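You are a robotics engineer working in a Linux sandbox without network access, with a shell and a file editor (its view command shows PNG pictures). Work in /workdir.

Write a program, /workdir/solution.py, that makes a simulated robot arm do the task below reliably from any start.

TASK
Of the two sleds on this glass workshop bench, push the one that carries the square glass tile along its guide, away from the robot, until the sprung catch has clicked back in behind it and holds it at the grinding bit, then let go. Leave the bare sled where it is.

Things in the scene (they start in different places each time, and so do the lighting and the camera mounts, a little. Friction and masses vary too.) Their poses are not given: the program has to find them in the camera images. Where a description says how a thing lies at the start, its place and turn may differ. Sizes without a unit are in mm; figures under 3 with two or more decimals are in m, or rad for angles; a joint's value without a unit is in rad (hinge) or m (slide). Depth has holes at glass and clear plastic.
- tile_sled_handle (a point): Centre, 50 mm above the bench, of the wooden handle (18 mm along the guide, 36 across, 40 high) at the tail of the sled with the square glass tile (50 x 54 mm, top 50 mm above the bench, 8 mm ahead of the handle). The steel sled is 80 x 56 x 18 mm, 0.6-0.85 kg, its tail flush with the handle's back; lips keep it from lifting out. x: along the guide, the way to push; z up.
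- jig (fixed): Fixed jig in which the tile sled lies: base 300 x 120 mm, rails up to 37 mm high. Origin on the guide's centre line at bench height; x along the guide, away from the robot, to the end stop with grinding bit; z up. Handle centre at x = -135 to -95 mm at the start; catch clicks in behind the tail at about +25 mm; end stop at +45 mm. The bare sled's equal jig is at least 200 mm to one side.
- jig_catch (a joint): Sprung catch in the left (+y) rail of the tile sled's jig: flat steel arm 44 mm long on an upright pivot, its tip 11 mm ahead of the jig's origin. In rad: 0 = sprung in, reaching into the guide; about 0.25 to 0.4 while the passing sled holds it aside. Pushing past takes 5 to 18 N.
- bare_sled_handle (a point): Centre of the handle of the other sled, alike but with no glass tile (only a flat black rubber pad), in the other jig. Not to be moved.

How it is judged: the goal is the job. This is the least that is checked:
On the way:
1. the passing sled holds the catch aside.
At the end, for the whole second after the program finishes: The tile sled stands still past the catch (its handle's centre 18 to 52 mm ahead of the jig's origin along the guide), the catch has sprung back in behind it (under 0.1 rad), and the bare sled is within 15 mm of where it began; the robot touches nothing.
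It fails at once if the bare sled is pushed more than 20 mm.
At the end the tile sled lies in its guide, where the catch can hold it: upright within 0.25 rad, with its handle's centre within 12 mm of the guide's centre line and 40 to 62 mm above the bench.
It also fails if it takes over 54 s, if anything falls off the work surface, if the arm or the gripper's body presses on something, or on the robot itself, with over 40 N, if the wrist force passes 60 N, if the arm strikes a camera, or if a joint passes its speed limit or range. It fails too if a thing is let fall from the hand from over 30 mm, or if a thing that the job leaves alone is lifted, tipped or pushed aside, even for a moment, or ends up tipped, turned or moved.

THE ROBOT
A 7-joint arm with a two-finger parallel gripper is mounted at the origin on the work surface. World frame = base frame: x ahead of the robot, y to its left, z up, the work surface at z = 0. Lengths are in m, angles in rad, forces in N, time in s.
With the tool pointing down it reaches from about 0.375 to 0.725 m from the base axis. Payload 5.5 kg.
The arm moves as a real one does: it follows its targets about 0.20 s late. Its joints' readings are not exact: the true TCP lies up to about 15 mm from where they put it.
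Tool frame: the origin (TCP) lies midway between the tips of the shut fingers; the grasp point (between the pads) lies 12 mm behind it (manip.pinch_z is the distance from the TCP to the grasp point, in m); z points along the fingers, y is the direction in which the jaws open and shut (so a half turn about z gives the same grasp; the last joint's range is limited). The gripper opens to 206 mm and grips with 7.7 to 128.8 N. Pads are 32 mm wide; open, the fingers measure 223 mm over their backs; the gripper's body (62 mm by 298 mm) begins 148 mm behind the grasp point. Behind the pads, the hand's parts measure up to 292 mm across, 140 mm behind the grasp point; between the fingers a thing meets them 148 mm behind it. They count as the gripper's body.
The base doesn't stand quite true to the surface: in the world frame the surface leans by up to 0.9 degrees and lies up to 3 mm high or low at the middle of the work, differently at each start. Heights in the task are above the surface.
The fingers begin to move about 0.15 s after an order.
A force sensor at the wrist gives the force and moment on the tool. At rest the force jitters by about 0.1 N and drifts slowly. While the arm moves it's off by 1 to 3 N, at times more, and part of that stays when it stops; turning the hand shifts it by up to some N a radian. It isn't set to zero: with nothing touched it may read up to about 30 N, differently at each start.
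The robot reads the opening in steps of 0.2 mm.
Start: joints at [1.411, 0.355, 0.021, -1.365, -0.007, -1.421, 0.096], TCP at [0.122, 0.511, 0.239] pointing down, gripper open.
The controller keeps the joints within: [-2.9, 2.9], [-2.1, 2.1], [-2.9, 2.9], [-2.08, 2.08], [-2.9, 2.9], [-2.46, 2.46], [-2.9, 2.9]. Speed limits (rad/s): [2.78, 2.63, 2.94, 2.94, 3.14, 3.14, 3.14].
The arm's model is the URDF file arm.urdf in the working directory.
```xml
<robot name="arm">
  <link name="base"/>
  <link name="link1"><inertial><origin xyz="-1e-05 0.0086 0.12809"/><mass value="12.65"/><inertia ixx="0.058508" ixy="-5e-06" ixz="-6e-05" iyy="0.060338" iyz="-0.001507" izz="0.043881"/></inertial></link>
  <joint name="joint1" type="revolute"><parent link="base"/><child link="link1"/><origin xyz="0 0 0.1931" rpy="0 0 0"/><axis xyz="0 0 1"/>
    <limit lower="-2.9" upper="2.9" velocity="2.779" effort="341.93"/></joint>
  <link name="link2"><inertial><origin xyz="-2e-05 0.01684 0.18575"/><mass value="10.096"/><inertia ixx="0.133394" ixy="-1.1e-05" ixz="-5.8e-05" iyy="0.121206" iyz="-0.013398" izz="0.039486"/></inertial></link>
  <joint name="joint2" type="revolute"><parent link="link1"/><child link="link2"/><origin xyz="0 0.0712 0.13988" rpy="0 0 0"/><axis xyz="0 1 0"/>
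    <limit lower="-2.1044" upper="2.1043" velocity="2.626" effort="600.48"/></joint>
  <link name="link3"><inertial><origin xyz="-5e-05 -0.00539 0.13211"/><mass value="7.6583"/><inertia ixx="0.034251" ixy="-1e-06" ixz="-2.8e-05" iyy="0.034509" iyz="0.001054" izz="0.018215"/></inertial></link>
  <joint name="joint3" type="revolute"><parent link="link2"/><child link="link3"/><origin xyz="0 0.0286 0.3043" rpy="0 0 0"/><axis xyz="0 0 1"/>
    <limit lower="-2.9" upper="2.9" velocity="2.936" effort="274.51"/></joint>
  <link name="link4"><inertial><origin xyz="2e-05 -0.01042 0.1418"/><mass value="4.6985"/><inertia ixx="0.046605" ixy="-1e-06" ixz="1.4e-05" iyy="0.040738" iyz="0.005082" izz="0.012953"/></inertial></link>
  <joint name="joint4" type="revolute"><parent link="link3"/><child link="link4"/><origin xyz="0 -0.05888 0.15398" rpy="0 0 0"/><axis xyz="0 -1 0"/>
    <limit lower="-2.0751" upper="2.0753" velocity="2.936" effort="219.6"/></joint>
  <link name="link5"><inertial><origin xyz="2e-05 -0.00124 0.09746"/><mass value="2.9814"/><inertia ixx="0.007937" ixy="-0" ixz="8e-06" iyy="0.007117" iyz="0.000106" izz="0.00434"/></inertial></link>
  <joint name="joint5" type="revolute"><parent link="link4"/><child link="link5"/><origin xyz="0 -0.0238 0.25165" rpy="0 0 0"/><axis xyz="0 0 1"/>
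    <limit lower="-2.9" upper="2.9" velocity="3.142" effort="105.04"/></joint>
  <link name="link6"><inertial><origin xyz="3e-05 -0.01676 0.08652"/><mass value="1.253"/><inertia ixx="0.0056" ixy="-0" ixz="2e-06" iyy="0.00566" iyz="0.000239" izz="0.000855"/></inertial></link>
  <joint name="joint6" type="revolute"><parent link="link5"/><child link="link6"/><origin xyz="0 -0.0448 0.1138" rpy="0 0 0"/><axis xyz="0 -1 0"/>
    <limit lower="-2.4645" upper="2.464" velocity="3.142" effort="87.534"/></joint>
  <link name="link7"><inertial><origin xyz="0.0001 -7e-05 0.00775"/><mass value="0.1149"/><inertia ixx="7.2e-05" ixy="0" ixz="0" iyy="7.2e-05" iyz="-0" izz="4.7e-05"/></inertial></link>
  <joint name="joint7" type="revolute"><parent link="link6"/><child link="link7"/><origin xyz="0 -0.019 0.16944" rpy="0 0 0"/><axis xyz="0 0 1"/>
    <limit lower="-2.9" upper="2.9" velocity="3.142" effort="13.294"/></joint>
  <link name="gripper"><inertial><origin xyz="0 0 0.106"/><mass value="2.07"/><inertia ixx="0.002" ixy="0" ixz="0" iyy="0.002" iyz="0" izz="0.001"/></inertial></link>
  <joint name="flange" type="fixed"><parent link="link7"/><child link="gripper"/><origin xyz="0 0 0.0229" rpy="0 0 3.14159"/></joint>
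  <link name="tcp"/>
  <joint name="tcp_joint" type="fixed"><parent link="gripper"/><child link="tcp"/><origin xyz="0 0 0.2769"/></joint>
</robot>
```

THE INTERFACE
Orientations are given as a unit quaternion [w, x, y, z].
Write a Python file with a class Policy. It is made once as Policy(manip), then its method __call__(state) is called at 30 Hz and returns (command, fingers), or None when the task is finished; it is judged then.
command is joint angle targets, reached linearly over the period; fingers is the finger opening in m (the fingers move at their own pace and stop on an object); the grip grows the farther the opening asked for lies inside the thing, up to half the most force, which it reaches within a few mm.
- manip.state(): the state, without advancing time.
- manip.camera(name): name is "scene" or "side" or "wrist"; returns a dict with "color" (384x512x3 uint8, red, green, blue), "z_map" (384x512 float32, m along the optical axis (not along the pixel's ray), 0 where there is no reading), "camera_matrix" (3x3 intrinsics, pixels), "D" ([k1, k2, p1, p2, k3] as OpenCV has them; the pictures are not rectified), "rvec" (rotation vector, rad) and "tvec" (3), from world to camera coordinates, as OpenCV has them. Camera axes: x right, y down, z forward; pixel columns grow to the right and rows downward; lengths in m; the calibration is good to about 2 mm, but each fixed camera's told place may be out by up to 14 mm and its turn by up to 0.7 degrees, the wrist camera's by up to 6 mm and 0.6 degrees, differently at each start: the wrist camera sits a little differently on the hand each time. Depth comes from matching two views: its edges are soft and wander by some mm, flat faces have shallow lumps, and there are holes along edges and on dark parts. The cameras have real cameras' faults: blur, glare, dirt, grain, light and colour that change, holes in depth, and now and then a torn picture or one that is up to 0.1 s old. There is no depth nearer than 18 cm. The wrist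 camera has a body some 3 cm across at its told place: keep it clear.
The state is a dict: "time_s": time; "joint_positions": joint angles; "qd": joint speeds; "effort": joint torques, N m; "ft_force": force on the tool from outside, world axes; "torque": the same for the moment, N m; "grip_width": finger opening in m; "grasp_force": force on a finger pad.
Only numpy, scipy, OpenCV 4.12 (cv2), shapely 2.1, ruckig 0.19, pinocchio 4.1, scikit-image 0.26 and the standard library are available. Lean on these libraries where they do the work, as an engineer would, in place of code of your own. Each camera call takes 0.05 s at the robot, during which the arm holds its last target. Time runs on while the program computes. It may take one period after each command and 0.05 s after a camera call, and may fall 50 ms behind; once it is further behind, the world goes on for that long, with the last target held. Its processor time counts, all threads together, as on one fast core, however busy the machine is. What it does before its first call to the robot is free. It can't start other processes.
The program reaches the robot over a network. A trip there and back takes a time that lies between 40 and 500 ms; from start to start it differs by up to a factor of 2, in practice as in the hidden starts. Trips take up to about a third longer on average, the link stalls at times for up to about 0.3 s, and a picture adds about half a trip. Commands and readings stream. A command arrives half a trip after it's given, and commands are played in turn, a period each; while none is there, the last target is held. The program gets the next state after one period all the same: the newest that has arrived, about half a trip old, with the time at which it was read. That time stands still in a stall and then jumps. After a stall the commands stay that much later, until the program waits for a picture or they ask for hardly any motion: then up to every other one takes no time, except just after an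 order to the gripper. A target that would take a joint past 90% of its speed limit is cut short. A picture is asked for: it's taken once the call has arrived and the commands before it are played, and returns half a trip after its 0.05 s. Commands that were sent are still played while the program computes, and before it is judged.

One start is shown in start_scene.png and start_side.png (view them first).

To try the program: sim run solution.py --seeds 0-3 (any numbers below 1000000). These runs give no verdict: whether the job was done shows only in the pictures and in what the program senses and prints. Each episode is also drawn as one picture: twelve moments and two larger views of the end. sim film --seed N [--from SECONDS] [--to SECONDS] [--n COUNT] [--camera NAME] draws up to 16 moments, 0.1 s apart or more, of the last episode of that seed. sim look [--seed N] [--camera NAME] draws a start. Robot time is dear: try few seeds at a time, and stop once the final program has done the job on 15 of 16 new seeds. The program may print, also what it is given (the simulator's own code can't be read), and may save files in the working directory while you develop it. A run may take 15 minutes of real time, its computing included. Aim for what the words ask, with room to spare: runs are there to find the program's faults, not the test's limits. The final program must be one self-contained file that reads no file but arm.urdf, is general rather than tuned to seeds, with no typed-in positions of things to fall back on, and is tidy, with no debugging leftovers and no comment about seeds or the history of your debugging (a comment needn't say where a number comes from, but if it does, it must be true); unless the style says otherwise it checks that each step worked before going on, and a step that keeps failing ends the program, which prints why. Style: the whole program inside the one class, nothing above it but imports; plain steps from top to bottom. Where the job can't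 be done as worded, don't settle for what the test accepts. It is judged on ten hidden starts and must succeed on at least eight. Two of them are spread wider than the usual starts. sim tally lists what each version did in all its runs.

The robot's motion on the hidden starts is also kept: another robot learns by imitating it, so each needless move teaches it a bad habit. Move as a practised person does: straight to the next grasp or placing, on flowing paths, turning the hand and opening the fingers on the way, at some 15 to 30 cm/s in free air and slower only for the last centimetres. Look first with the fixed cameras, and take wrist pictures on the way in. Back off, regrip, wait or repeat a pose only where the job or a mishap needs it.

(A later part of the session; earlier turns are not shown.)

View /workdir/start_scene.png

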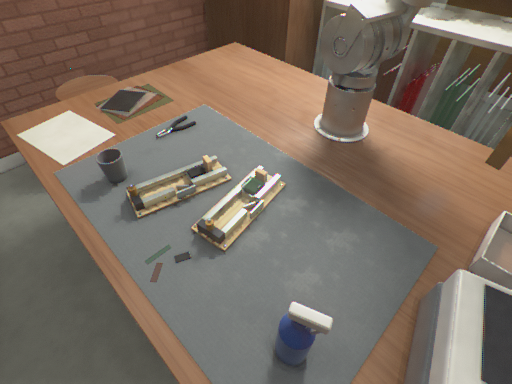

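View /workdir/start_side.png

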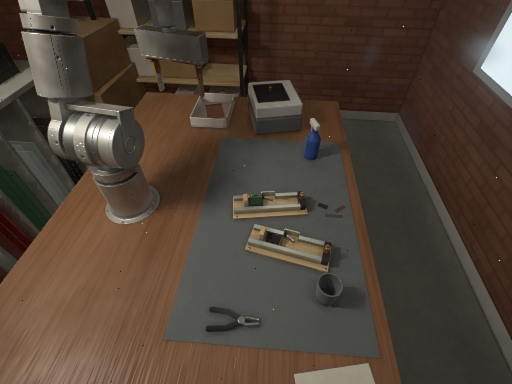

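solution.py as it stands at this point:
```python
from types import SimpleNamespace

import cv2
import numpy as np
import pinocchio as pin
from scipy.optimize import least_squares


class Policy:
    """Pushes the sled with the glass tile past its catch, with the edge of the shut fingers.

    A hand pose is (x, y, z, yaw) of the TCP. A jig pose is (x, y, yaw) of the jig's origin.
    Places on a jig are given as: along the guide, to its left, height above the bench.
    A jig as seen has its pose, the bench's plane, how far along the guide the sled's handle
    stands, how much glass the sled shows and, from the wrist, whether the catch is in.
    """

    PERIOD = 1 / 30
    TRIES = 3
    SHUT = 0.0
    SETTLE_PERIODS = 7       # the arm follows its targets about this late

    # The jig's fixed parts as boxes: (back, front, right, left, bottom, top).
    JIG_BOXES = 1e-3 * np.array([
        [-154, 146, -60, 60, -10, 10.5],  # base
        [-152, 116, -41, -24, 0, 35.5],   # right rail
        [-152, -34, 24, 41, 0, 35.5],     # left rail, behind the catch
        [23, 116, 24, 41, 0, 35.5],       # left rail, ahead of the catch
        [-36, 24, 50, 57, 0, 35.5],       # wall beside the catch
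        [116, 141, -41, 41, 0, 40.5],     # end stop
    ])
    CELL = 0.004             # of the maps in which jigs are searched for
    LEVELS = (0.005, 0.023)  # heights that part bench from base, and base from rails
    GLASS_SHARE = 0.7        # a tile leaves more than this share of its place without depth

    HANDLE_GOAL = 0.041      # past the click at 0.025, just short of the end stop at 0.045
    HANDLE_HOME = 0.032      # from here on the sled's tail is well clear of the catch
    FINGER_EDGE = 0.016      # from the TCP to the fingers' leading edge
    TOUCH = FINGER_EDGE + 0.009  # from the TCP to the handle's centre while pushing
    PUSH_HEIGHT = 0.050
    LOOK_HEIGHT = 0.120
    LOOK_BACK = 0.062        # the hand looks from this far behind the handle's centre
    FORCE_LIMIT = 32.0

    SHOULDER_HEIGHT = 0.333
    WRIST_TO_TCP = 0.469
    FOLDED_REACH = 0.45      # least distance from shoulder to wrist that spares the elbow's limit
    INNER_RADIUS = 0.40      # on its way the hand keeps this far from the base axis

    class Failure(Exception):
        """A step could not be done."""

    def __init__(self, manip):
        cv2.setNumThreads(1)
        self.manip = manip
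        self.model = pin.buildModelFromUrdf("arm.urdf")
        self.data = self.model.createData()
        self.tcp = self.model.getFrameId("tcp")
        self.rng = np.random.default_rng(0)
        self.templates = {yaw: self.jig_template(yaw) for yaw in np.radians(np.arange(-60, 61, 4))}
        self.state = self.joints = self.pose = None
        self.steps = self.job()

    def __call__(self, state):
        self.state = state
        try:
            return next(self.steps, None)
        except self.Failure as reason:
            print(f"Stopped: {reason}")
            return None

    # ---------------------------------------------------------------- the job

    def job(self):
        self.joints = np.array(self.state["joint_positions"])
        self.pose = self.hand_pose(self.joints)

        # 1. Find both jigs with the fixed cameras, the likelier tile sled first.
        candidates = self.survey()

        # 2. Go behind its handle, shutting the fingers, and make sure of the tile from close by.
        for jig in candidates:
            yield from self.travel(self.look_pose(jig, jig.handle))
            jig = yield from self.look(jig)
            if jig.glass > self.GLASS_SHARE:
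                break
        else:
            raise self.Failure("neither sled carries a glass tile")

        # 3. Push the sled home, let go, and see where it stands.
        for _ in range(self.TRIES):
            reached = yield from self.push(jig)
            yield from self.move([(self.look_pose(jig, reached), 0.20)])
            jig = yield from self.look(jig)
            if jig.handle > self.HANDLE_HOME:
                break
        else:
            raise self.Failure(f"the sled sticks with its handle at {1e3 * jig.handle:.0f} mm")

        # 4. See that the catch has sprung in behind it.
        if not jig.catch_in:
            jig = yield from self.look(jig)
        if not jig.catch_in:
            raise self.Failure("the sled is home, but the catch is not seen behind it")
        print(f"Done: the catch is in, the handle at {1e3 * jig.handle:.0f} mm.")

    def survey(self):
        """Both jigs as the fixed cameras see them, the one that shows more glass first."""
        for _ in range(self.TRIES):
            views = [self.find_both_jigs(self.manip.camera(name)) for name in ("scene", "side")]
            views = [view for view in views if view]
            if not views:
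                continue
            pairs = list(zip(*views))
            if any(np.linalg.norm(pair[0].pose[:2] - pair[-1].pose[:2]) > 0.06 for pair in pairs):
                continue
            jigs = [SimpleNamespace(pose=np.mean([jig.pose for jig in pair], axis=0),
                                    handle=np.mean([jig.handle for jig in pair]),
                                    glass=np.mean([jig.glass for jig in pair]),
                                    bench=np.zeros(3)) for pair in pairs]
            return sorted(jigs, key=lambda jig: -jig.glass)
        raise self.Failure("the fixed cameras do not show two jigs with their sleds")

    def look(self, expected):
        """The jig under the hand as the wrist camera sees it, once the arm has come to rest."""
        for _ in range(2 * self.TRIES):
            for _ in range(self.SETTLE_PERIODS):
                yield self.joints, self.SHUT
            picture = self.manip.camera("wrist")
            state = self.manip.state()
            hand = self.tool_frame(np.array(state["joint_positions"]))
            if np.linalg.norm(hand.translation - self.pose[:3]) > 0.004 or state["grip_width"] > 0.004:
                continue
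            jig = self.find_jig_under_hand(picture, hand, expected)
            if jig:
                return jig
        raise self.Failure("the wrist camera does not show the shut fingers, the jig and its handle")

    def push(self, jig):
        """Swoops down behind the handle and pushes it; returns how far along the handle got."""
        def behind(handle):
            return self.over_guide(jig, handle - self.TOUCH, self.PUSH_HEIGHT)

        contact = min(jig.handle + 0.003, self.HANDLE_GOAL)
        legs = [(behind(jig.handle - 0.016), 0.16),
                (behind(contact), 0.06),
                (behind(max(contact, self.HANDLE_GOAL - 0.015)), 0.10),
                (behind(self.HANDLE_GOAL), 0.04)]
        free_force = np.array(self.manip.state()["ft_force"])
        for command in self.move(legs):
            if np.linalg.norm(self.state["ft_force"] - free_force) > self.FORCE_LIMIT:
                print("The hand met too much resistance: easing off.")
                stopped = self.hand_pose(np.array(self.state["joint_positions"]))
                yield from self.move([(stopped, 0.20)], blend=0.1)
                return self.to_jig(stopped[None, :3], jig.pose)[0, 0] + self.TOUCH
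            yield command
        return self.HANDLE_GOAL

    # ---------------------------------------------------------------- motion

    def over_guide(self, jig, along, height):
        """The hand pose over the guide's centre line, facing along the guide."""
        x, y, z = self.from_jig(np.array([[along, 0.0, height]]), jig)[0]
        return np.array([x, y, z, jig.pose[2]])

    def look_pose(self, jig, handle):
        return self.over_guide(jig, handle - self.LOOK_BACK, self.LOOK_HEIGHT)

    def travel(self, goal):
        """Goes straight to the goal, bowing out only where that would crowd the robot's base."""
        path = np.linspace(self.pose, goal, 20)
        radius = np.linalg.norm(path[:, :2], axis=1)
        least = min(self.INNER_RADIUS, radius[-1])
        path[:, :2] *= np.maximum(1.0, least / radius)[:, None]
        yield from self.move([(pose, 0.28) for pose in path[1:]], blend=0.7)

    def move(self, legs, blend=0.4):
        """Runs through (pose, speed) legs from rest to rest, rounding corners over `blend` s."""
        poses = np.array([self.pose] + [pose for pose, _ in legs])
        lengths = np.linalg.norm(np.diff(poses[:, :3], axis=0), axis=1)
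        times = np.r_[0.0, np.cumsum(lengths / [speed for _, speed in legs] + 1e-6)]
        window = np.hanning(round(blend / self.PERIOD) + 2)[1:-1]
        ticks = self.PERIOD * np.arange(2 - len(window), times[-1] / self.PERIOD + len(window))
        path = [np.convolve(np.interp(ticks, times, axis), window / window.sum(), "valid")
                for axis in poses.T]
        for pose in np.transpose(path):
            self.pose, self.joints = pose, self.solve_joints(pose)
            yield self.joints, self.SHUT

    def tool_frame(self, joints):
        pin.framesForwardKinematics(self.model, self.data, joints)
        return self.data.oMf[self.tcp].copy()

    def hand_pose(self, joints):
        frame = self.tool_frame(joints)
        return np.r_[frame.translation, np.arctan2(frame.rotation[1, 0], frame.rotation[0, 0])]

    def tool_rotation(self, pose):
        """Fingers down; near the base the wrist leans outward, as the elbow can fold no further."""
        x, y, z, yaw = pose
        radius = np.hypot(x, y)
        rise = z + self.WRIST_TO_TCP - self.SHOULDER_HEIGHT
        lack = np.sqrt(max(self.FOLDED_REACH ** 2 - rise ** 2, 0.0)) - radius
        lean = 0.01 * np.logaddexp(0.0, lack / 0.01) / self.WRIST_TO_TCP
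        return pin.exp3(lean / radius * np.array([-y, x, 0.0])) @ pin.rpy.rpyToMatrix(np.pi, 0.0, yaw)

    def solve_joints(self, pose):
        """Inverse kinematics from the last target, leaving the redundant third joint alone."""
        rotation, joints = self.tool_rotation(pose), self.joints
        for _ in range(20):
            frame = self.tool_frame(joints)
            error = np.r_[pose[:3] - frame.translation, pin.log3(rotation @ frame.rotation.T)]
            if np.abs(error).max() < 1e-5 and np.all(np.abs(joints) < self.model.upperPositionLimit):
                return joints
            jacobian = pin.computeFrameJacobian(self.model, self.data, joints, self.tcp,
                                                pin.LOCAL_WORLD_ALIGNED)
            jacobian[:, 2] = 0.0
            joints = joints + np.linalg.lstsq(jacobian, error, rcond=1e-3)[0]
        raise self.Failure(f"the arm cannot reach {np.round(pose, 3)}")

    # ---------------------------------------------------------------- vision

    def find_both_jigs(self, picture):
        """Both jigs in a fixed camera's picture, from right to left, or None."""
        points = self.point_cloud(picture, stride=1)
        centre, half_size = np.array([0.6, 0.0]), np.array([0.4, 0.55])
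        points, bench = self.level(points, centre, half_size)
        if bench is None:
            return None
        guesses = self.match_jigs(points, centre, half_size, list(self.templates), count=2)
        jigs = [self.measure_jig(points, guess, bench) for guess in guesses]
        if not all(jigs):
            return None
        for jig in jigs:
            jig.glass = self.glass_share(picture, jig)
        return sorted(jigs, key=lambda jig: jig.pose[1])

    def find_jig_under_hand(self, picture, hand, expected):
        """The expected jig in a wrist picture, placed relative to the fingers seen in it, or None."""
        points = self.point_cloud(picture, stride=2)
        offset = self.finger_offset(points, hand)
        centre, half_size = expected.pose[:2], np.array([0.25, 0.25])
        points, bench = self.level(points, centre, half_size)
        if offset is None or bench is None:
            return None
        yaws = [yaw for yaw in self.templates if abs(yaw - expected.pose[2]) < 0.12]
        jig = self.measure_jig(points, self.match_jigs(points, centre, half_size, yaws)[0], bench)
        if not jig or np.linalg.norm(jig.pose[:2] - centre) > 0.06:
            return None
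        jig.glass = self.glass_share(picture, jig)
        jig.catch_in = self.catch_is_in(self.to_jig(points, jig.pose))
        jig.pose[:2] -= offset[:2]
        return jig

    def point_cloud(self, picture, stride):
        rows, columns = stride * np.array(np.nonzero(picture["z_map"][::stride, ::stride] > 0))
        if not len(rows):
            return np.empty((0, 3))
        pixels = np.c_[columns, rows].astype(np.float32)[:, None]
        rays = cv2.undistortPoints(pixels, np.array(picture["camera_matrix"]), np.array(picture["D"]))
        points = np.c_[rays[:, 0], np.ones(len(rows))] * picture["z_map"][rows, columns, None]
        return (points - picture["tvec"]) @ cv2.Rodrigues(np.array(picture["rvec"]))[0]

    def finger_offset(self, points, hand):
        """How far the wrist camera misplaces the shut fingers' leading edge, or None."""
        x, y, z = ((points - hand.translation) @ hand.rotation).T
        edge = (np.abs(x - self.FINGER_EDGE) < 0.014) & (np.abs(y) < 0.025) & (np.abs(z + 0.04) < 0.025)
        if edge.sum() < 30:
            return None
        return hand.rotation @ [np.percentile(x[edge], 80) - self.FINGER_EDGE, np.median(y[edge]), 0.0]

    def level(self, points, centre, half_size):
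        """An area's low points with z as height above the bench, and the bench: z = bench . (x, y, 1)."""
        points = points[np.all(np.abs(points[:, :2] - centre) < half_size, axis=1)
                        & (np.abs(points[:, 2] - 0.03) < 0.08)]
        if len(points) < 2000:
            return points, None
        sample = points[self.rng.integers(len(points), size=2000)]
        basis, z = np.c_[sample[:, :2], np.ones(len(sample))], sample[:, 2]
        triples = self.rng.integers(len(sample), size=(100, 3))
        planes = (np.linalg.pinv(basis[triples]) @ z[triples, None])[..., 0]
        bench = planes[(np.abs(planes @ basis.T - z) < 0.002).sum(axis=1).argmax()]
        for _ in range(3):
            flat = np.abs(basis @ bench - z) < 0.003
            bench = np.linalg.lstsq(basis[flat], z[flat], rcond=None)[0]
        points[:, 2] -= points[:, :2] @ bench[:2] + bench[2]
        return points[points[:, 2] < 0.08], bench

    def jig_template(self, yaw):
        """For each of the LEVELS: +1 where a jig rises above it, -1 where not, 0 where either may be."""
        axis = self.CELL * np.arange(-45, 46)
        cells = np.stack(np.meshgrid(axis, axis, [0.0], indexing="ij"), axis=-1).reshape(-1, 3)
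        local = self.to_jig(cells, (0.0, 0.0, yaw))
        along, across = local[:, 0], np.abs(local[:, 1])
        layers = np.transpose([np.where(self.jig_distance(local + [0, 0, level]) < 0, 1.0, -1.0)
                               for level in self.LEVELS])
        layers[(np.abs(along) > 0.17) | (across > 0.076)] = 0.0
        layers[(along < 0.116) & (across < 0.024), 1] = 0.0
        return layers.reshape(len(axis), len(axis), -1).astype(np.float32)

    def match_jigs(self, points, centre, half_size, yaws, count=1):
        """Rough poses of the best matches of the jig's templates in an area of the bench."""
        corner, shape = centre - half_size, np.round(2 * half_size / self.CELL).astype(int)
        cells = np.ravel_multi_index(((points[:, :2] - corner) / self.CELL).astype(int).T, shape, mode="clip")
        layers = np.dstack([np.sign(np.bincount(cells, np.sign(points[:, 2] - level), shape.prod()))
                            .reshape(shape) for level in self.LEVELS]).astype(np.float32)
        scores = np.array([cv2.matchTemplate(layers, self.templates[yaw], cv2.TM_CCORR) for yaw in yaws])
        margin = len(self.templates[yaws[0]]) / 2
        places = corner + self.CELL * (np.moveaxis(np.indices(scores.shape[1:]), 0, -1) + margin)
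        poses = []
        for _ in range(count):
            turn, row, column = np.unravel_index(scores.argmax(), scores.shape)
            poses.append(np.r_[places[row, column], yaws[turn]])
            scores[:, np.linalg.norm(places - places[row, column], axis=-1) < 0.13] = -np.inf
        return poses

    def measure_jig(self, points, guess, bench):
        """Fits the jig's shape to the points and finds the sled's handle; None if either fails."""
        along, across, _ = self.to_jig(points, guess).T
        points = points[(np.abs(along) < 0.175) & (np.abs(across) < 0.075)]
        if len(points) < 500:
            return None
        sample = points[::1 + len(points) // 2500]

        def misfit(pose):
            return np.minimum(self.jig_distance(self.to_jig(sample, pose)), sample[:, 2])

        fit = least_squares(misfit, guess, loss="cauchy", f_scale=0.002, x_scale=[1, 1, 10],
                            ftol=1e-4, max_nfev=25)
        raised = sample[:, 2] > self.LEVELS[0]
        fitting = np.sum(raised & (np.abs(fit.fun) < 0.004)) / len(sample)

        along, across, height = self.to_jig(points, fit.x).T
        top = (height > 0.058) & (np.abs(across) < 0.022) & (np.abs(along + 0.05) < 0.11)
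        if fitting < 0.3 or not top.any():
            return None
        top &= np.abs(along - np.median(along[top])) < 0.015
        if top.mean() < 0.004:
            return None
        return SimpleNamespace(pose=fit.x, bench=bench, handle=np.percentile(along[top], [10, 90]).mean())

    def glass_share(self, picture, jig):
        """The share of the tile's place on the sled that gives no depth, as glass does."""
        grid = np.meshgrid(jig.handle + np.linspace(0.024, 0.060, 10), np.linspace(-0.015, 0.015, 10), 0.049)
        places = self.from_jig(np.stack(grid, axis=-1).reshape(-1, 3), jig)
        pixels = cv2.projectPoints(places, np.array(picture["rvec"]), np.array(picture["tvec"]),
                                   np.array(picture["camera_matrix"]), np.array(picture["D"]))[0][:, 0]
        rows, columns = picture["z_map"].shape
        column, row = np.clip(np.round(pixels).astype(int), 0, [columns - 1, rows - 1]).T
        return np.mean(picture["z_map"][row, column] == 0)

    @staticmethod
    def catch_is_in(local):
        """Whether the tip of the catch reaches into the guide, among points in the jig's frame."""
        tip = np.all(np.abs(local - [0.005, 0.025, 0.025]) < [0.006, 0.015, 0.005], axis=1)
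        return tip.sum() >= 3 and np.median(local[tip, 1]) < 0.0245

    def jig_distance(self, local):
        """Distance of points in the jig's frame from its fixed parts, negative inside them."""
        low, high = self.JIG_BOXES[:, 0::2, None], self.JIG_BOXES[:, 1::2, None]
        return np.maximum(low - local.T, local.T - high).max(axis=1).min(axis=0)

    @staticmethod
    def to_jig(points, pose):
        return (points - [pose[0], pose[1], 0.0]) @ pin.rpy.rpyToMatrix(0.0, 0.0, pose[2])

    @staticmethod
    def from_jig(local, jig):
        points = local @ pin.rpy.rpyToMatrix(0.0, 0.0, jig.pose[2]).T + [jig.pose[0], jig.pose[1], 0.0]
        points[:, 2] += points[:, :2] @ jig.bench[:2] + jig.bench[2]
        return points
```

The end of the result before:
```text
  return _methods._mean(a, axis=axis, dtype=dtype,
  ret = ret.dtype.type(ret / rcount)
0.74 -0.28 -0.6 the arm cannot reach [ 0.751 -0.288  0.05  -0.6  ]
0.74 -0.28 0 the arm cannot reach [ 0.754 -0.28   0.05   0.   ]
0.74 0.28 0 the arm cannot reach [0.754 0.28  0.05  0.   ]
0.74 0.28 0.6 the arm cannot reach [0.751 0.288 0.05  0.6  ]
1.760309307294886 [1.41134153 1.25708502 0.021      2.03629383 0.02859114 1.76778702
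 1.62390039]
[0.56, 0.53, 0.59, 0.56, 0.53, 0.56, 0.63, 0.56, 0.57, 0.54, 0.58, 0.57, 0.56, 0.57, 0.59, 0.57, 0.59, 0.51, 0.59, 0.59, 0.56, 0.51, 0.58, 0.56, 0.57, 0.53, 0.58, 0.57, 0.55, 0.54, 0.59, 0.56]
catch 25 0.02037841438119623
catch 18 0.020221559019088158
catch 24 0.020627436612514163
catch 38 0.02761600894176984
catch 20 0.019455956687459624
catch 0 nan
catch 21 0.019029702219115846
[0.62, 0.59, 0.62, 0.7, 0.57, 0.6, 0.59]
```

```bash
cd /workdir; sed -i 's/np.median(local\[tip, 1\]) < 0.0245/np.median(local[tip, 1]) < 0.0235/' solution.py; sim run solution.py --seeds 100-107
```

```text
seed 100: ran (10.32 s, 0.13 s of it while the program computed)
  peaks (forces smoothed over 0.04 s; joint_speed as a share of its limit): {'wrist_N': 5.89, 'joint_speed': 0.24}
  printed:
    Done: the catch is in, the handle at 42 mm.
seed 101: ran (11.06 s, 0.12 s of it while the program computed)
  peaks (forces smoothed over 0.04 s; joint_speed as a share of its limit): {'wrist_N': 10.56, 'joint_speed': 0.25}
  printed:
    Done: the catch is in, the handle at 42 mm.
seed 102: ran (9.59 s, 0.14 s of it while the program computed)
  peaks (forces smoothed over 0.04 s; joint_speed as a share of its limit): {'wrist_N': 7.61, 'joint_speed': 0.22}
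  printed:
    Done: the catch is in, the handle at 41 mm.
seed 103: ran (10.99 s, 0.13 s of it while the program computed)
  peaks (forces smoothed over 0.04 s; joint_speed as a share of its limit): {'wrist_N': 5.19, 'joint_speed': 0.25}
  printed:
    Done: the catch is in, the handle at 40 mm.
seed 104: ran (9.57 s, 0.1 s of it while the program computed)
  peaks (forces smoothed over 0.04 s; joint_speed as a share of its limit): {'wrist_N': 8.96, 'joint_speed': 0.23}
  printed:
    Done: the catch is in, the handle at 42 mm.
seed 105: ran (10.4 s, 0.12 s of it while the program computed)
  peaks (forces smoothed over 0.04 s; joint_speed as a share of its limit): {'wrist_N': 7.11, 'joint_speed': 0.22}
  printed:
    Done: the catch is in, the handle at 41 mm.
seed 106: ran (10.87 s, 0.11 s of it while the program computed)
  peaks (forces smoothed over 0.04 s; joint_speed as a share of its limit): {'wrist_N': 6.48, 'joint_speed': 0.25}
  printed:
    Done: the catch is in, the handle at 41 mm.
seed 107: ran (9.4 s, 0.12 s of it while the program computed)
  peaks (forces smoothed over 0.04 s; joint_speed as a share of its limit): {'wrist_N': 7.36, 'joint_speed': 0.26}
  printed:
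    Done: the catch is in, the handle at 41 mm.
seed 100 drawn, picture: /workdir/pics/film_19_100.png
seed 101 drawn, picture: /workdir/pics/film_19_101.png
seed 102 drawn, picture: /workdir/pics/film_19_102.png
seed 103 drawn, picture: /workdir/pics/film_19_103.png
seed 104 drawn, picture: /workdir/pics/film_19_104.png
seed 105 drawn, picture: /workdir/pics/film_19_105.png
seed 106 drawn, picture: /workdir/pics/film_19_106.png
seed 107 drawn, picture: /workdir/pics/film_19_107.png
8 run
```

```bash
cd /workdir; cat > dev/m.py <<'E'
import cv2,sys,numpy as np
I=[cv2.imread(f) for f in sys.argv[1:]]
T=[np.hstack([cv2.resize(i[:225,:300],(450,338)),cv2.resize(i[450:675,900:],(450,338)),cv2.resize(i[675:,:600],(450,338))[:,100:330]]) for i in I]
cv2.imwrite('/tmp/a.png',np.hstack([np.vstack(T[:4]),np.vstack(T[4:])]))
E
python3 dev/m.py pics/film_19_10*.png
```

View /tmp/a.png

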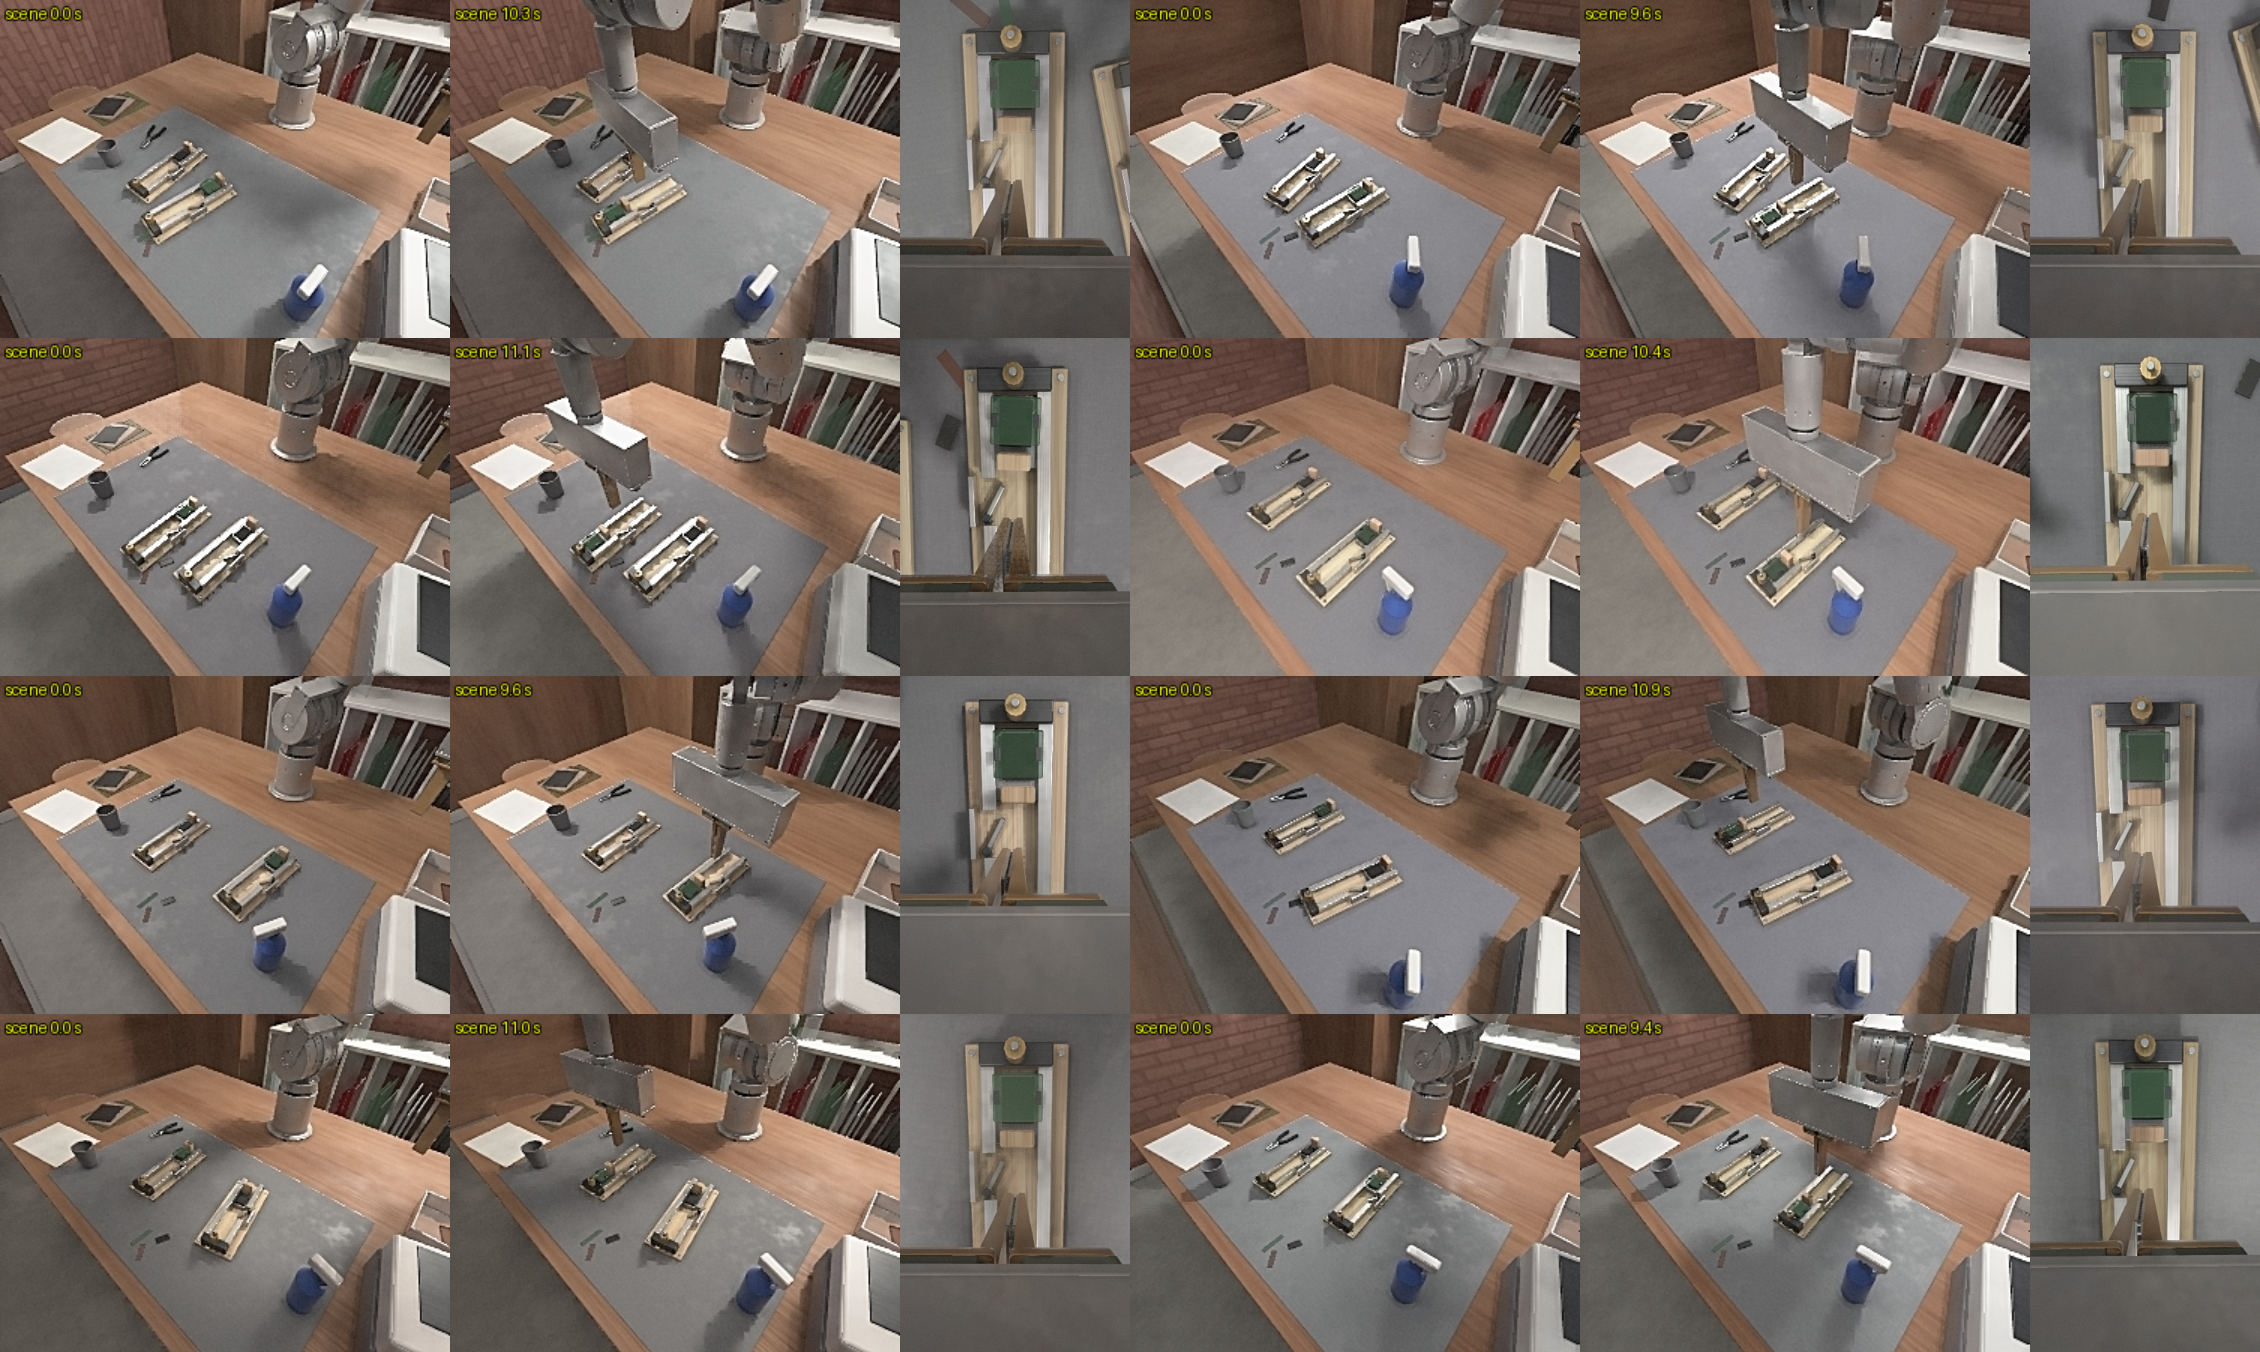

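```bash
cd /workdir; sim run solution.py --seeds 108-115 | grep -v drawn; python3 dev/m.py $(ls pics/film_*_10[89].png pics/film_*_11[0-5].png); sim tally solution.py
```

View /tmp/a.png

```bash
cd /workdir; sed -n 1,165p solution.py
```

```text
seed 108: ran (9.85 s, 0.17 s of it while the program computed)
  peaks (forces smoothed over 0.04 s; joint_speed as a share of its limit): {'wrist_N': 6.89, 'joint_speed': 0.25}
  printed:
    Done: the catch is in, the handle at 42 mm.
seed 109: ran (11.26 s, 0.14 s of it while the program computed)
  peaks (forces smoothed over 0.04 s; joint_speed as a share of its limit): {'wrist_N': 8.72, 'joint_speed': 0.25}
  printed:
    Done: the catch is in, the handle at 42 mm.
seed 110: ran (10.82 s, 0.12 s of it while the program computed)
  peaks (forces smoothed over 0.04 s; joint_speed as a share of its limit): {'wrist_N': 7.92, 'joint_speed': 0.25}
  printed:
    Done: the catch is in, the handle at 43 mm.
seed 111: ran (10.47 s, 0.12 s of it while the program computed)
  peaks (forces smoothed over 0.04 s; joint_speed as a share of its limit): {'wrist_N': 5.63, 'joint_speed': 0.25}
  printed:
    Done: the catch is in, the handle at 42 mm.
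seed 112: ran (9.52 s, 0.12 s of it while the program computed)
  peaks (forces smoothed over 0.04 s; joint_speed as a share of its limit): {'wrist_N': 8.0, 'joint_speed': 0.25}
  printed:
    Done: the catch is in, the handle at 42 mm.
seed 113: ran (10.29 s, 0.12 s of it while the program computed)
  peaks (forces smoothed over 0.04 s; joint_speed as a share of its limit): {'wrist_N': 9.66, 'joint_speed': 0.24}
  printed:
    Done: the catch is in, the handle at 42 mm.
seed 114: ran (10.66 s, 0.18 s of it while the program computed)
  peaks (forces smoothed over 0.04 s; joint_speed as a share of its limit): {'wrist_N': 6.91, 'joint_speed': 0.25}
  printed:
    Done: the catch is in, the handle at 42 mm.
seed 115: ran (11.44 s, 0.16 s of it while the program computed)
  peaks (forces smoothed over 0.04 s; joint_speed as a share of its limit): {'wrist_N': 4.17, 'joint_speed': 0.25}
  printed:
    Done: the catch is in, the handle at 41 mm.
8 run
version 1, dev/grab.py: 6 runs, on seeds 0-5; peak wrist force 0 N, highest fall 0 mm, largest shift of a thing to be left alone 0 mm
version 2, dev/probe.py: 2 runs, on seeds 6-7; peak wrist force 2 N, highest fall 0 mm, largest shift of a thing to be left alone 0 mm
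version 3, dev/w.py: 2 runs, on seeds 7-8; peak wrist force 8 N, highest fall 0 mm, largest shift of a thing to be left alone 0 mm
version 4, dev/w.py: 1 runs, on seeds 2; peak wrist force 21 N, highest fall 0 mm, largest shift of a thing to be left alone 0 mm
version 5, solution.py as it stands: 16 runs, on seeds 100-115; peak wrist force 11 N, highest fall 0 mm, largest shift of a thing to be left alone 0 mm
```

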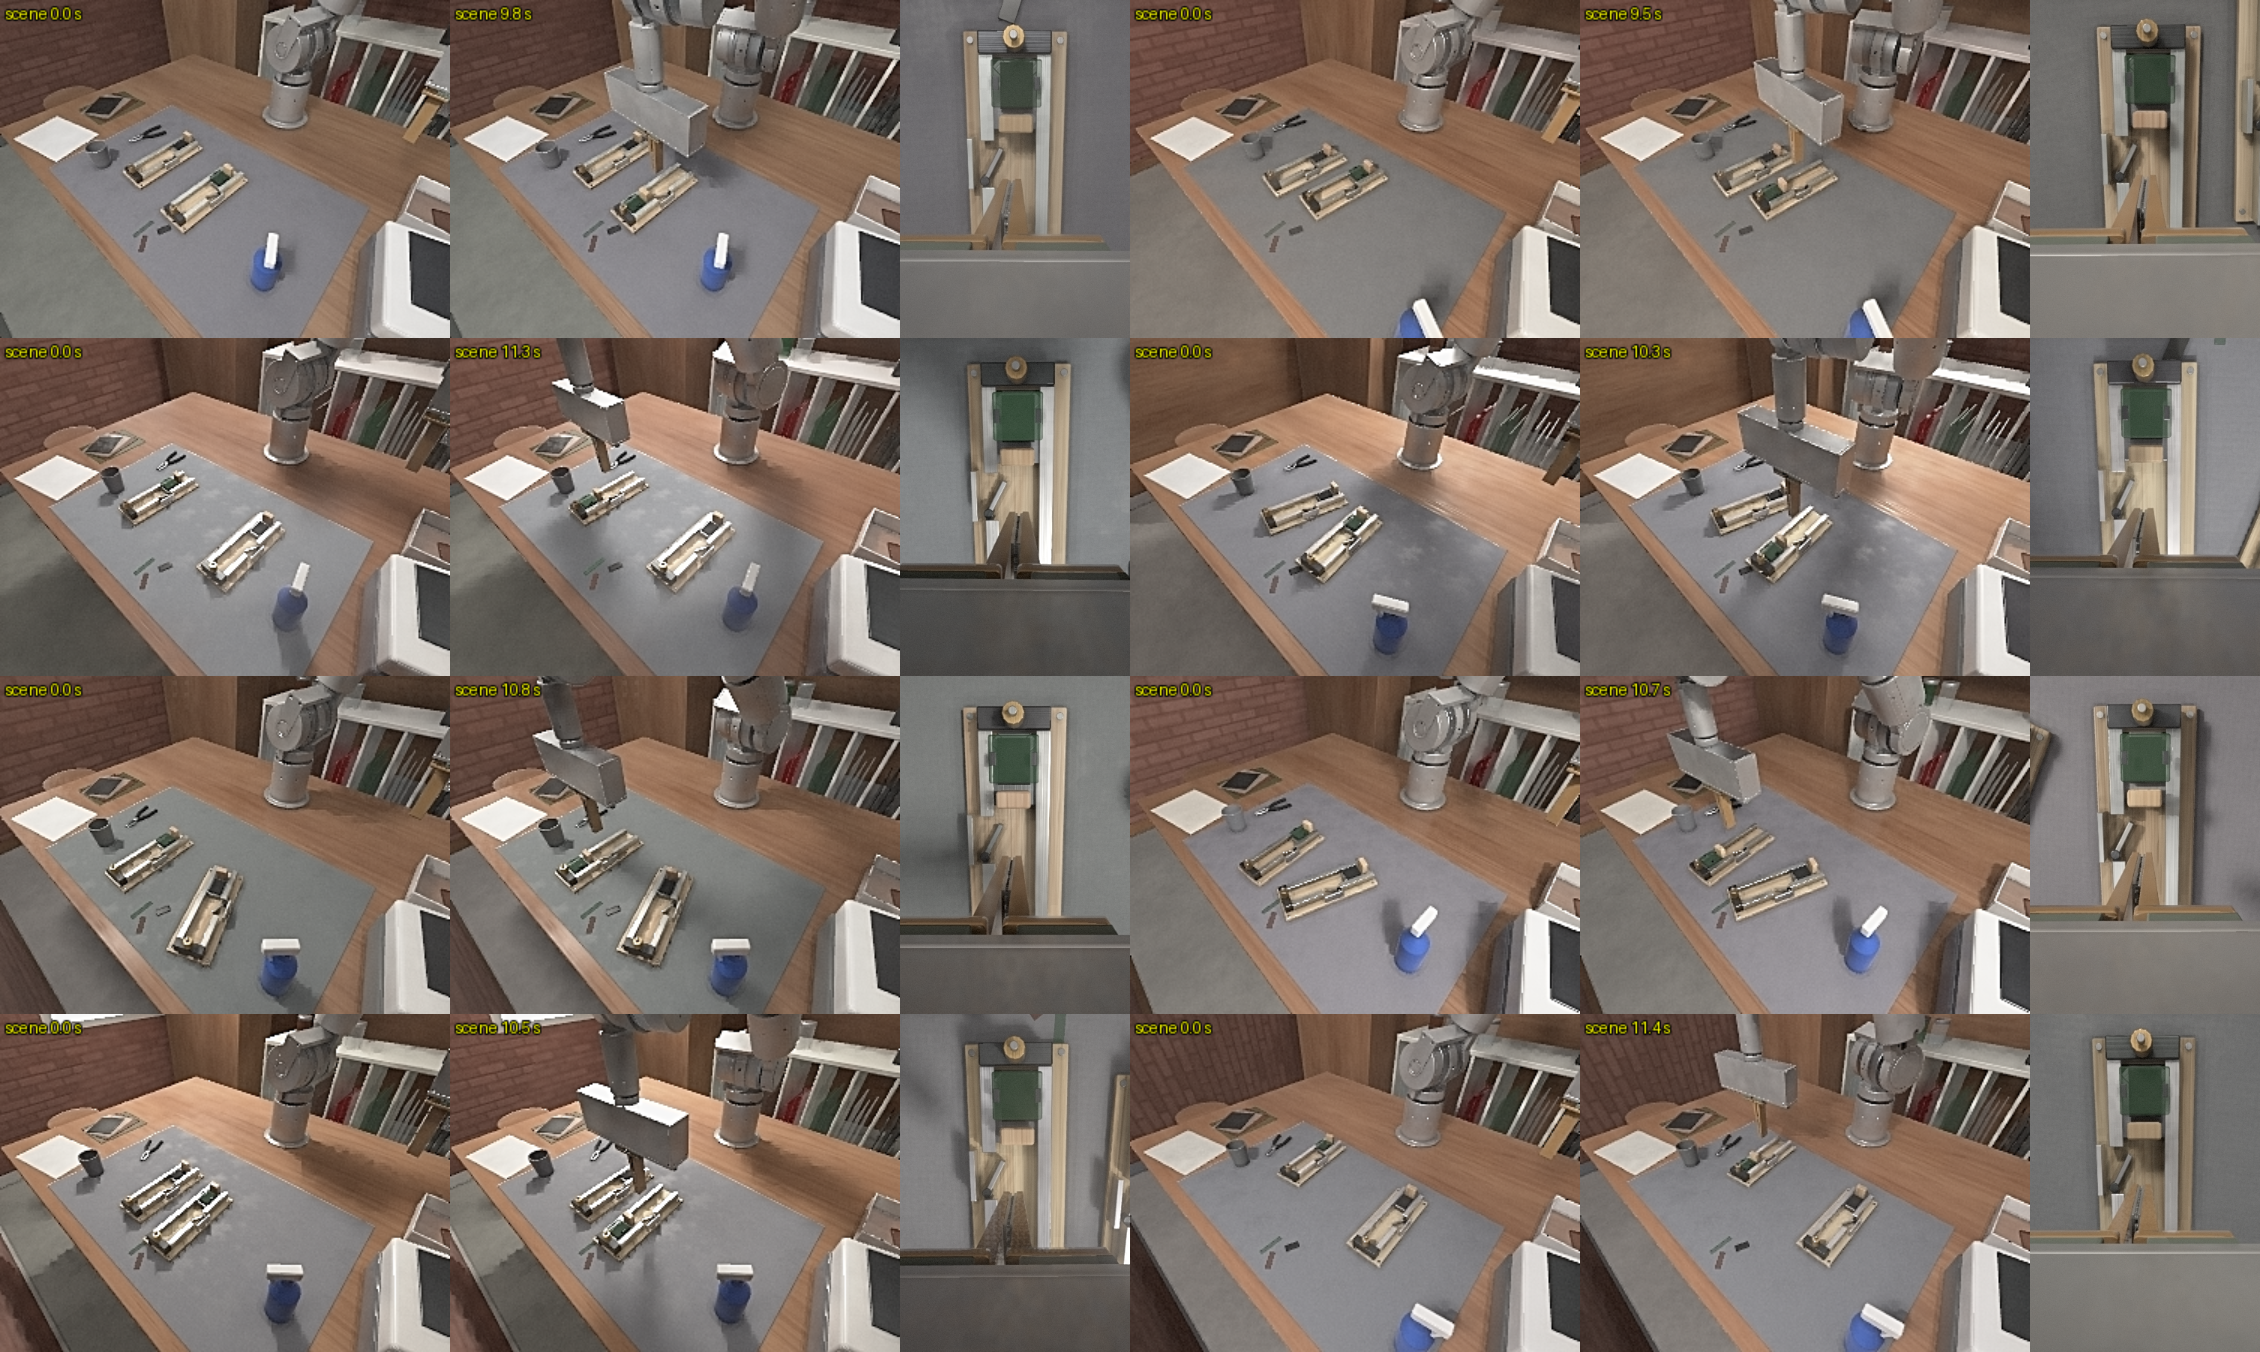

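```text
from types import SimpleNamespace

import cv2
import numpy as np
import pinocchio as pin
from scipy.optimize import least_squares


class Policy:
    """Pushes the sled with the glass tile past its catch, with the edge of the shut fingers.

    A hand pose is (x, y, z, yaw) of the TCP. A jig pose is (x, y, yaw) of the jig's origin.
    Places on a jig are given as: along the guide, to its left, height above the bench.
    A jig as seen has its pose, the bench's plane, how far along the guide the sled's handle
    stands, how much glass the sled shows and, from the wrist, whether the catch is in.
    """

    PERIOD = 1 / 30
    TRIES = 3
    SHUT = 0.0
    SETTLE_PERIODS = 7       # the arm follows its targets about this late

    # The jig's fixed parts as boxes: (back, front, right, left, bottom, top).
    JIG_BOXES = 1e-3 * np.array([
        [-154, 146, -60, 60, -10, 10.5],  # base
        [-152, 116, -41, -24, 0, 35.5],   # right rail
        [-152, -34, 24, 41, 0, 35.5],     # left rail, behind the catch
        [23, 116, 24, 41, 0, 35.5],       # left rail, ahead of the catch
        [-36, 24, 50, 57, 0, 35.5],       # wall beside the catch
        [116, 141, -41, 41, 0, 40.5],     # end stop
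    ])
    CELL = 0.004             # of the maps in which jigs are searched for
    LEVELS = (0.005, 0.023)  # heights that part bench from base, and base from rails
    GLASS_SHARE = 0.7        # a tile leaves more than this share of its place without depth

    HANDLE_GOAL = 0.041      # past the click at 0.025, just short of the end stop at 0.045
    HANDLE_HOME = 0.032      # from here on the sled's tail is well clear of the catch
    FINGER_EDGE = 0.016      # from the TCP to the fingers' leading edge
    TOUCH = FINGER_EDGE + 0.009  # from the TCP to the handle's centre while pushing
    PUSH_HEIGHT = 0.050
    LOOK_HEIGHT = 0.120
    LOOK_BACK = 0.062        # the hand looks from this far behind the handle's centre
    FORCE_LIMIT = 32.0

    SHOULDER_HEIGHT = 0.333
    WRIST_TO_TCP = 0.469
    FOLDED_REACH = 0.45      # least distance from shoulder to wrist that spares the elbow's limit
    INNER_RADIUS = 0.40      # on its way the hand keeps this far from the base axis

    class Failure(Exception):
        """A step could not be done."""

    def __init__(self, manip):
        cv2.setNumThreads(1)
        self.manip = manip
        self.model = pin.buildModelFromUrdf("arm.urdf")
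        self.data = self.model.createData()
        self.tcp = self.model.getFrameId("tcp")
        self.rng = np.random.default_rng(0)
        self.templates = {yaw: self.jig_template(yaw) for yaw in np.radians(np.arange(-60, 61, 4))}
        self.state = self.joints = self.pose = None
        self.steps = self.job()

    def __call__(self, state):
        self.state = state
        try:
            return next(self.steps, None)
        except self.Failure as reason:
            print(f"Stopped: {reason}")
            return None

    # ---------------------------------------------------------------- the job

    def job(self):
        self.joints = np.array(self.state["joint_positions"])
        self.pose = self.hand_pose(self.joints)

        # 1. Find both jigs with the fixed cameras, the likelier tile sled first.
        candidates = self.survey()

        # 2. Go behind its handle, shutting the fingers, and make sure of the tile from close by.
        for jig in candidates:
            yield from self.travel(self.look_pose(jig, jig.handle))
            jig = yield from self.look(jig)
            if jig.glass > self.GLASS_SHARE:
                break
        else:
            raise self.Failure("neither sled carries a glass tile")

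        # 3. Push the sled home, let go, and see where it stands.
        for _ in range(self.TRIES):
            reached = yield from self.push(jig)
            yield from self.move([(self.look_pose(jig, reached), 0.20)])
            jig = yield from self.look(jig)
            if jig.handle > self.HANDLE_HOME:
                break
        else:
            raise self.Failure(f"the sled sticks with its handle at {1e3 * jig.handle:.0f} mm")

        # 4. See that the catch has sprung in behind it.
        if not jig.catch_in:
            jig = yield from self.look(jig)
        if not jig.catch_in:
            raise self.Failure("the sled is home, but the catch is not seen behind it")
        print(f"Done: the catch is in, the handle at {1e3 * jig.handle:.0f} mm.")

    def survey(self):
        """Both jigs as the fixed cameras see them, the one that shows more glass first."""
        for _ in range(self.TRIES):
            views = [self.find_both_jigs(self.manip.camera(name)) for name in ("scene", "side")]
            views = [view for view in views if view]
            if not views:
                continue
            pairs = list(zip(*views))
            if any(np.linalg.norm(pair[0].pose[:2] - pair[-1].pose[:2]) > 0.06 for pair in pairs):
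                continue
            jigs = [SimpleNamespace(pose=np.mean([jig.pose for jig in pair], axis=0),
                                    handle=np.mean([jig.handle for jig in pair]),
                                    glass=np.mean([jig.glass for jig in pair]),
                                    bench=np.zeros(3)) for pair in pairs]
            return sorted(jigs, key=lambda jig: -jig.glass)
        raise self.Failure("the fixed cameras do not show two jigs with their sleds")

    def look(self, expected):
        """The jig under the hand as the wrist camera sees it, once the arm has come to rest."""
        for _ in range(2 * self.TRIES):
            for _ in range(self.SETTLE_PERIODS):
                yield self.joints, self.SHUT
            picture = self.manip.camera("wrist")
            state = self.manip.state()
            hand = self.tool_frame(np.array(state["joint_positions"]))
            if np.linalg.norm(hand.translation - self.pose[:3]) > 0.004 or state["grip_width"] > 0.004:
                continue
            jig = self.find_jig_under_hand(picture, hand, expected)
            if jig:
                return jig
        raise self.Failure("the wrist camera does not show the shut fingers, the jig and its handle")

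    def push(self, jig):
        """Swoops down behind the handle and pushes it; returns how far along the handle got."""
        def behind(handle):
            return self.over_guide(jig, handle - self.TOUCH, self.PUSH_HEIGHT)

        contact = min(jig.handle + 0.003, self.HANDLE_GOAL)
        legs = [(behind(jig.handle - 0.016), 0.16),
                (behind(contact), 0.06),
                (behind(max(contact, self.HANDLE_GOAL - 0.015)), 0.10),
                (behind(self.HANDLE_GOAL), 0.04)]
        free_force = np.array(self.manip.state()["ft_force"])
        for command in self.move(legs):
            if np.linalg.norm(self.state["ft_force"] - free_force) > self.FORCE_LIMIT:
                print("The hand met too much resistance: easing off.")
                stopped = self.hand_pose(np.array(self.state["joint_positions"]))
                yield from self.move([(stopped, 0.20)], blend=0.1)
                return self.to_jig(stopped[None, :3], jig.pose)[0, 0] + self.TOUCH
            yield command
        return self.HANDLE_GOAL

    # ---------------------------------------------------------------- motion

    def over_guide(self, jig, along, height):
        """The hand pose over the guide's centre line, facing along the guide."""
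        x, y, z = self.from_jig(np.array([[along, 0.0, height]]), jig)[0]
        return np.array([x, y, z, jig.pose[2]])
```

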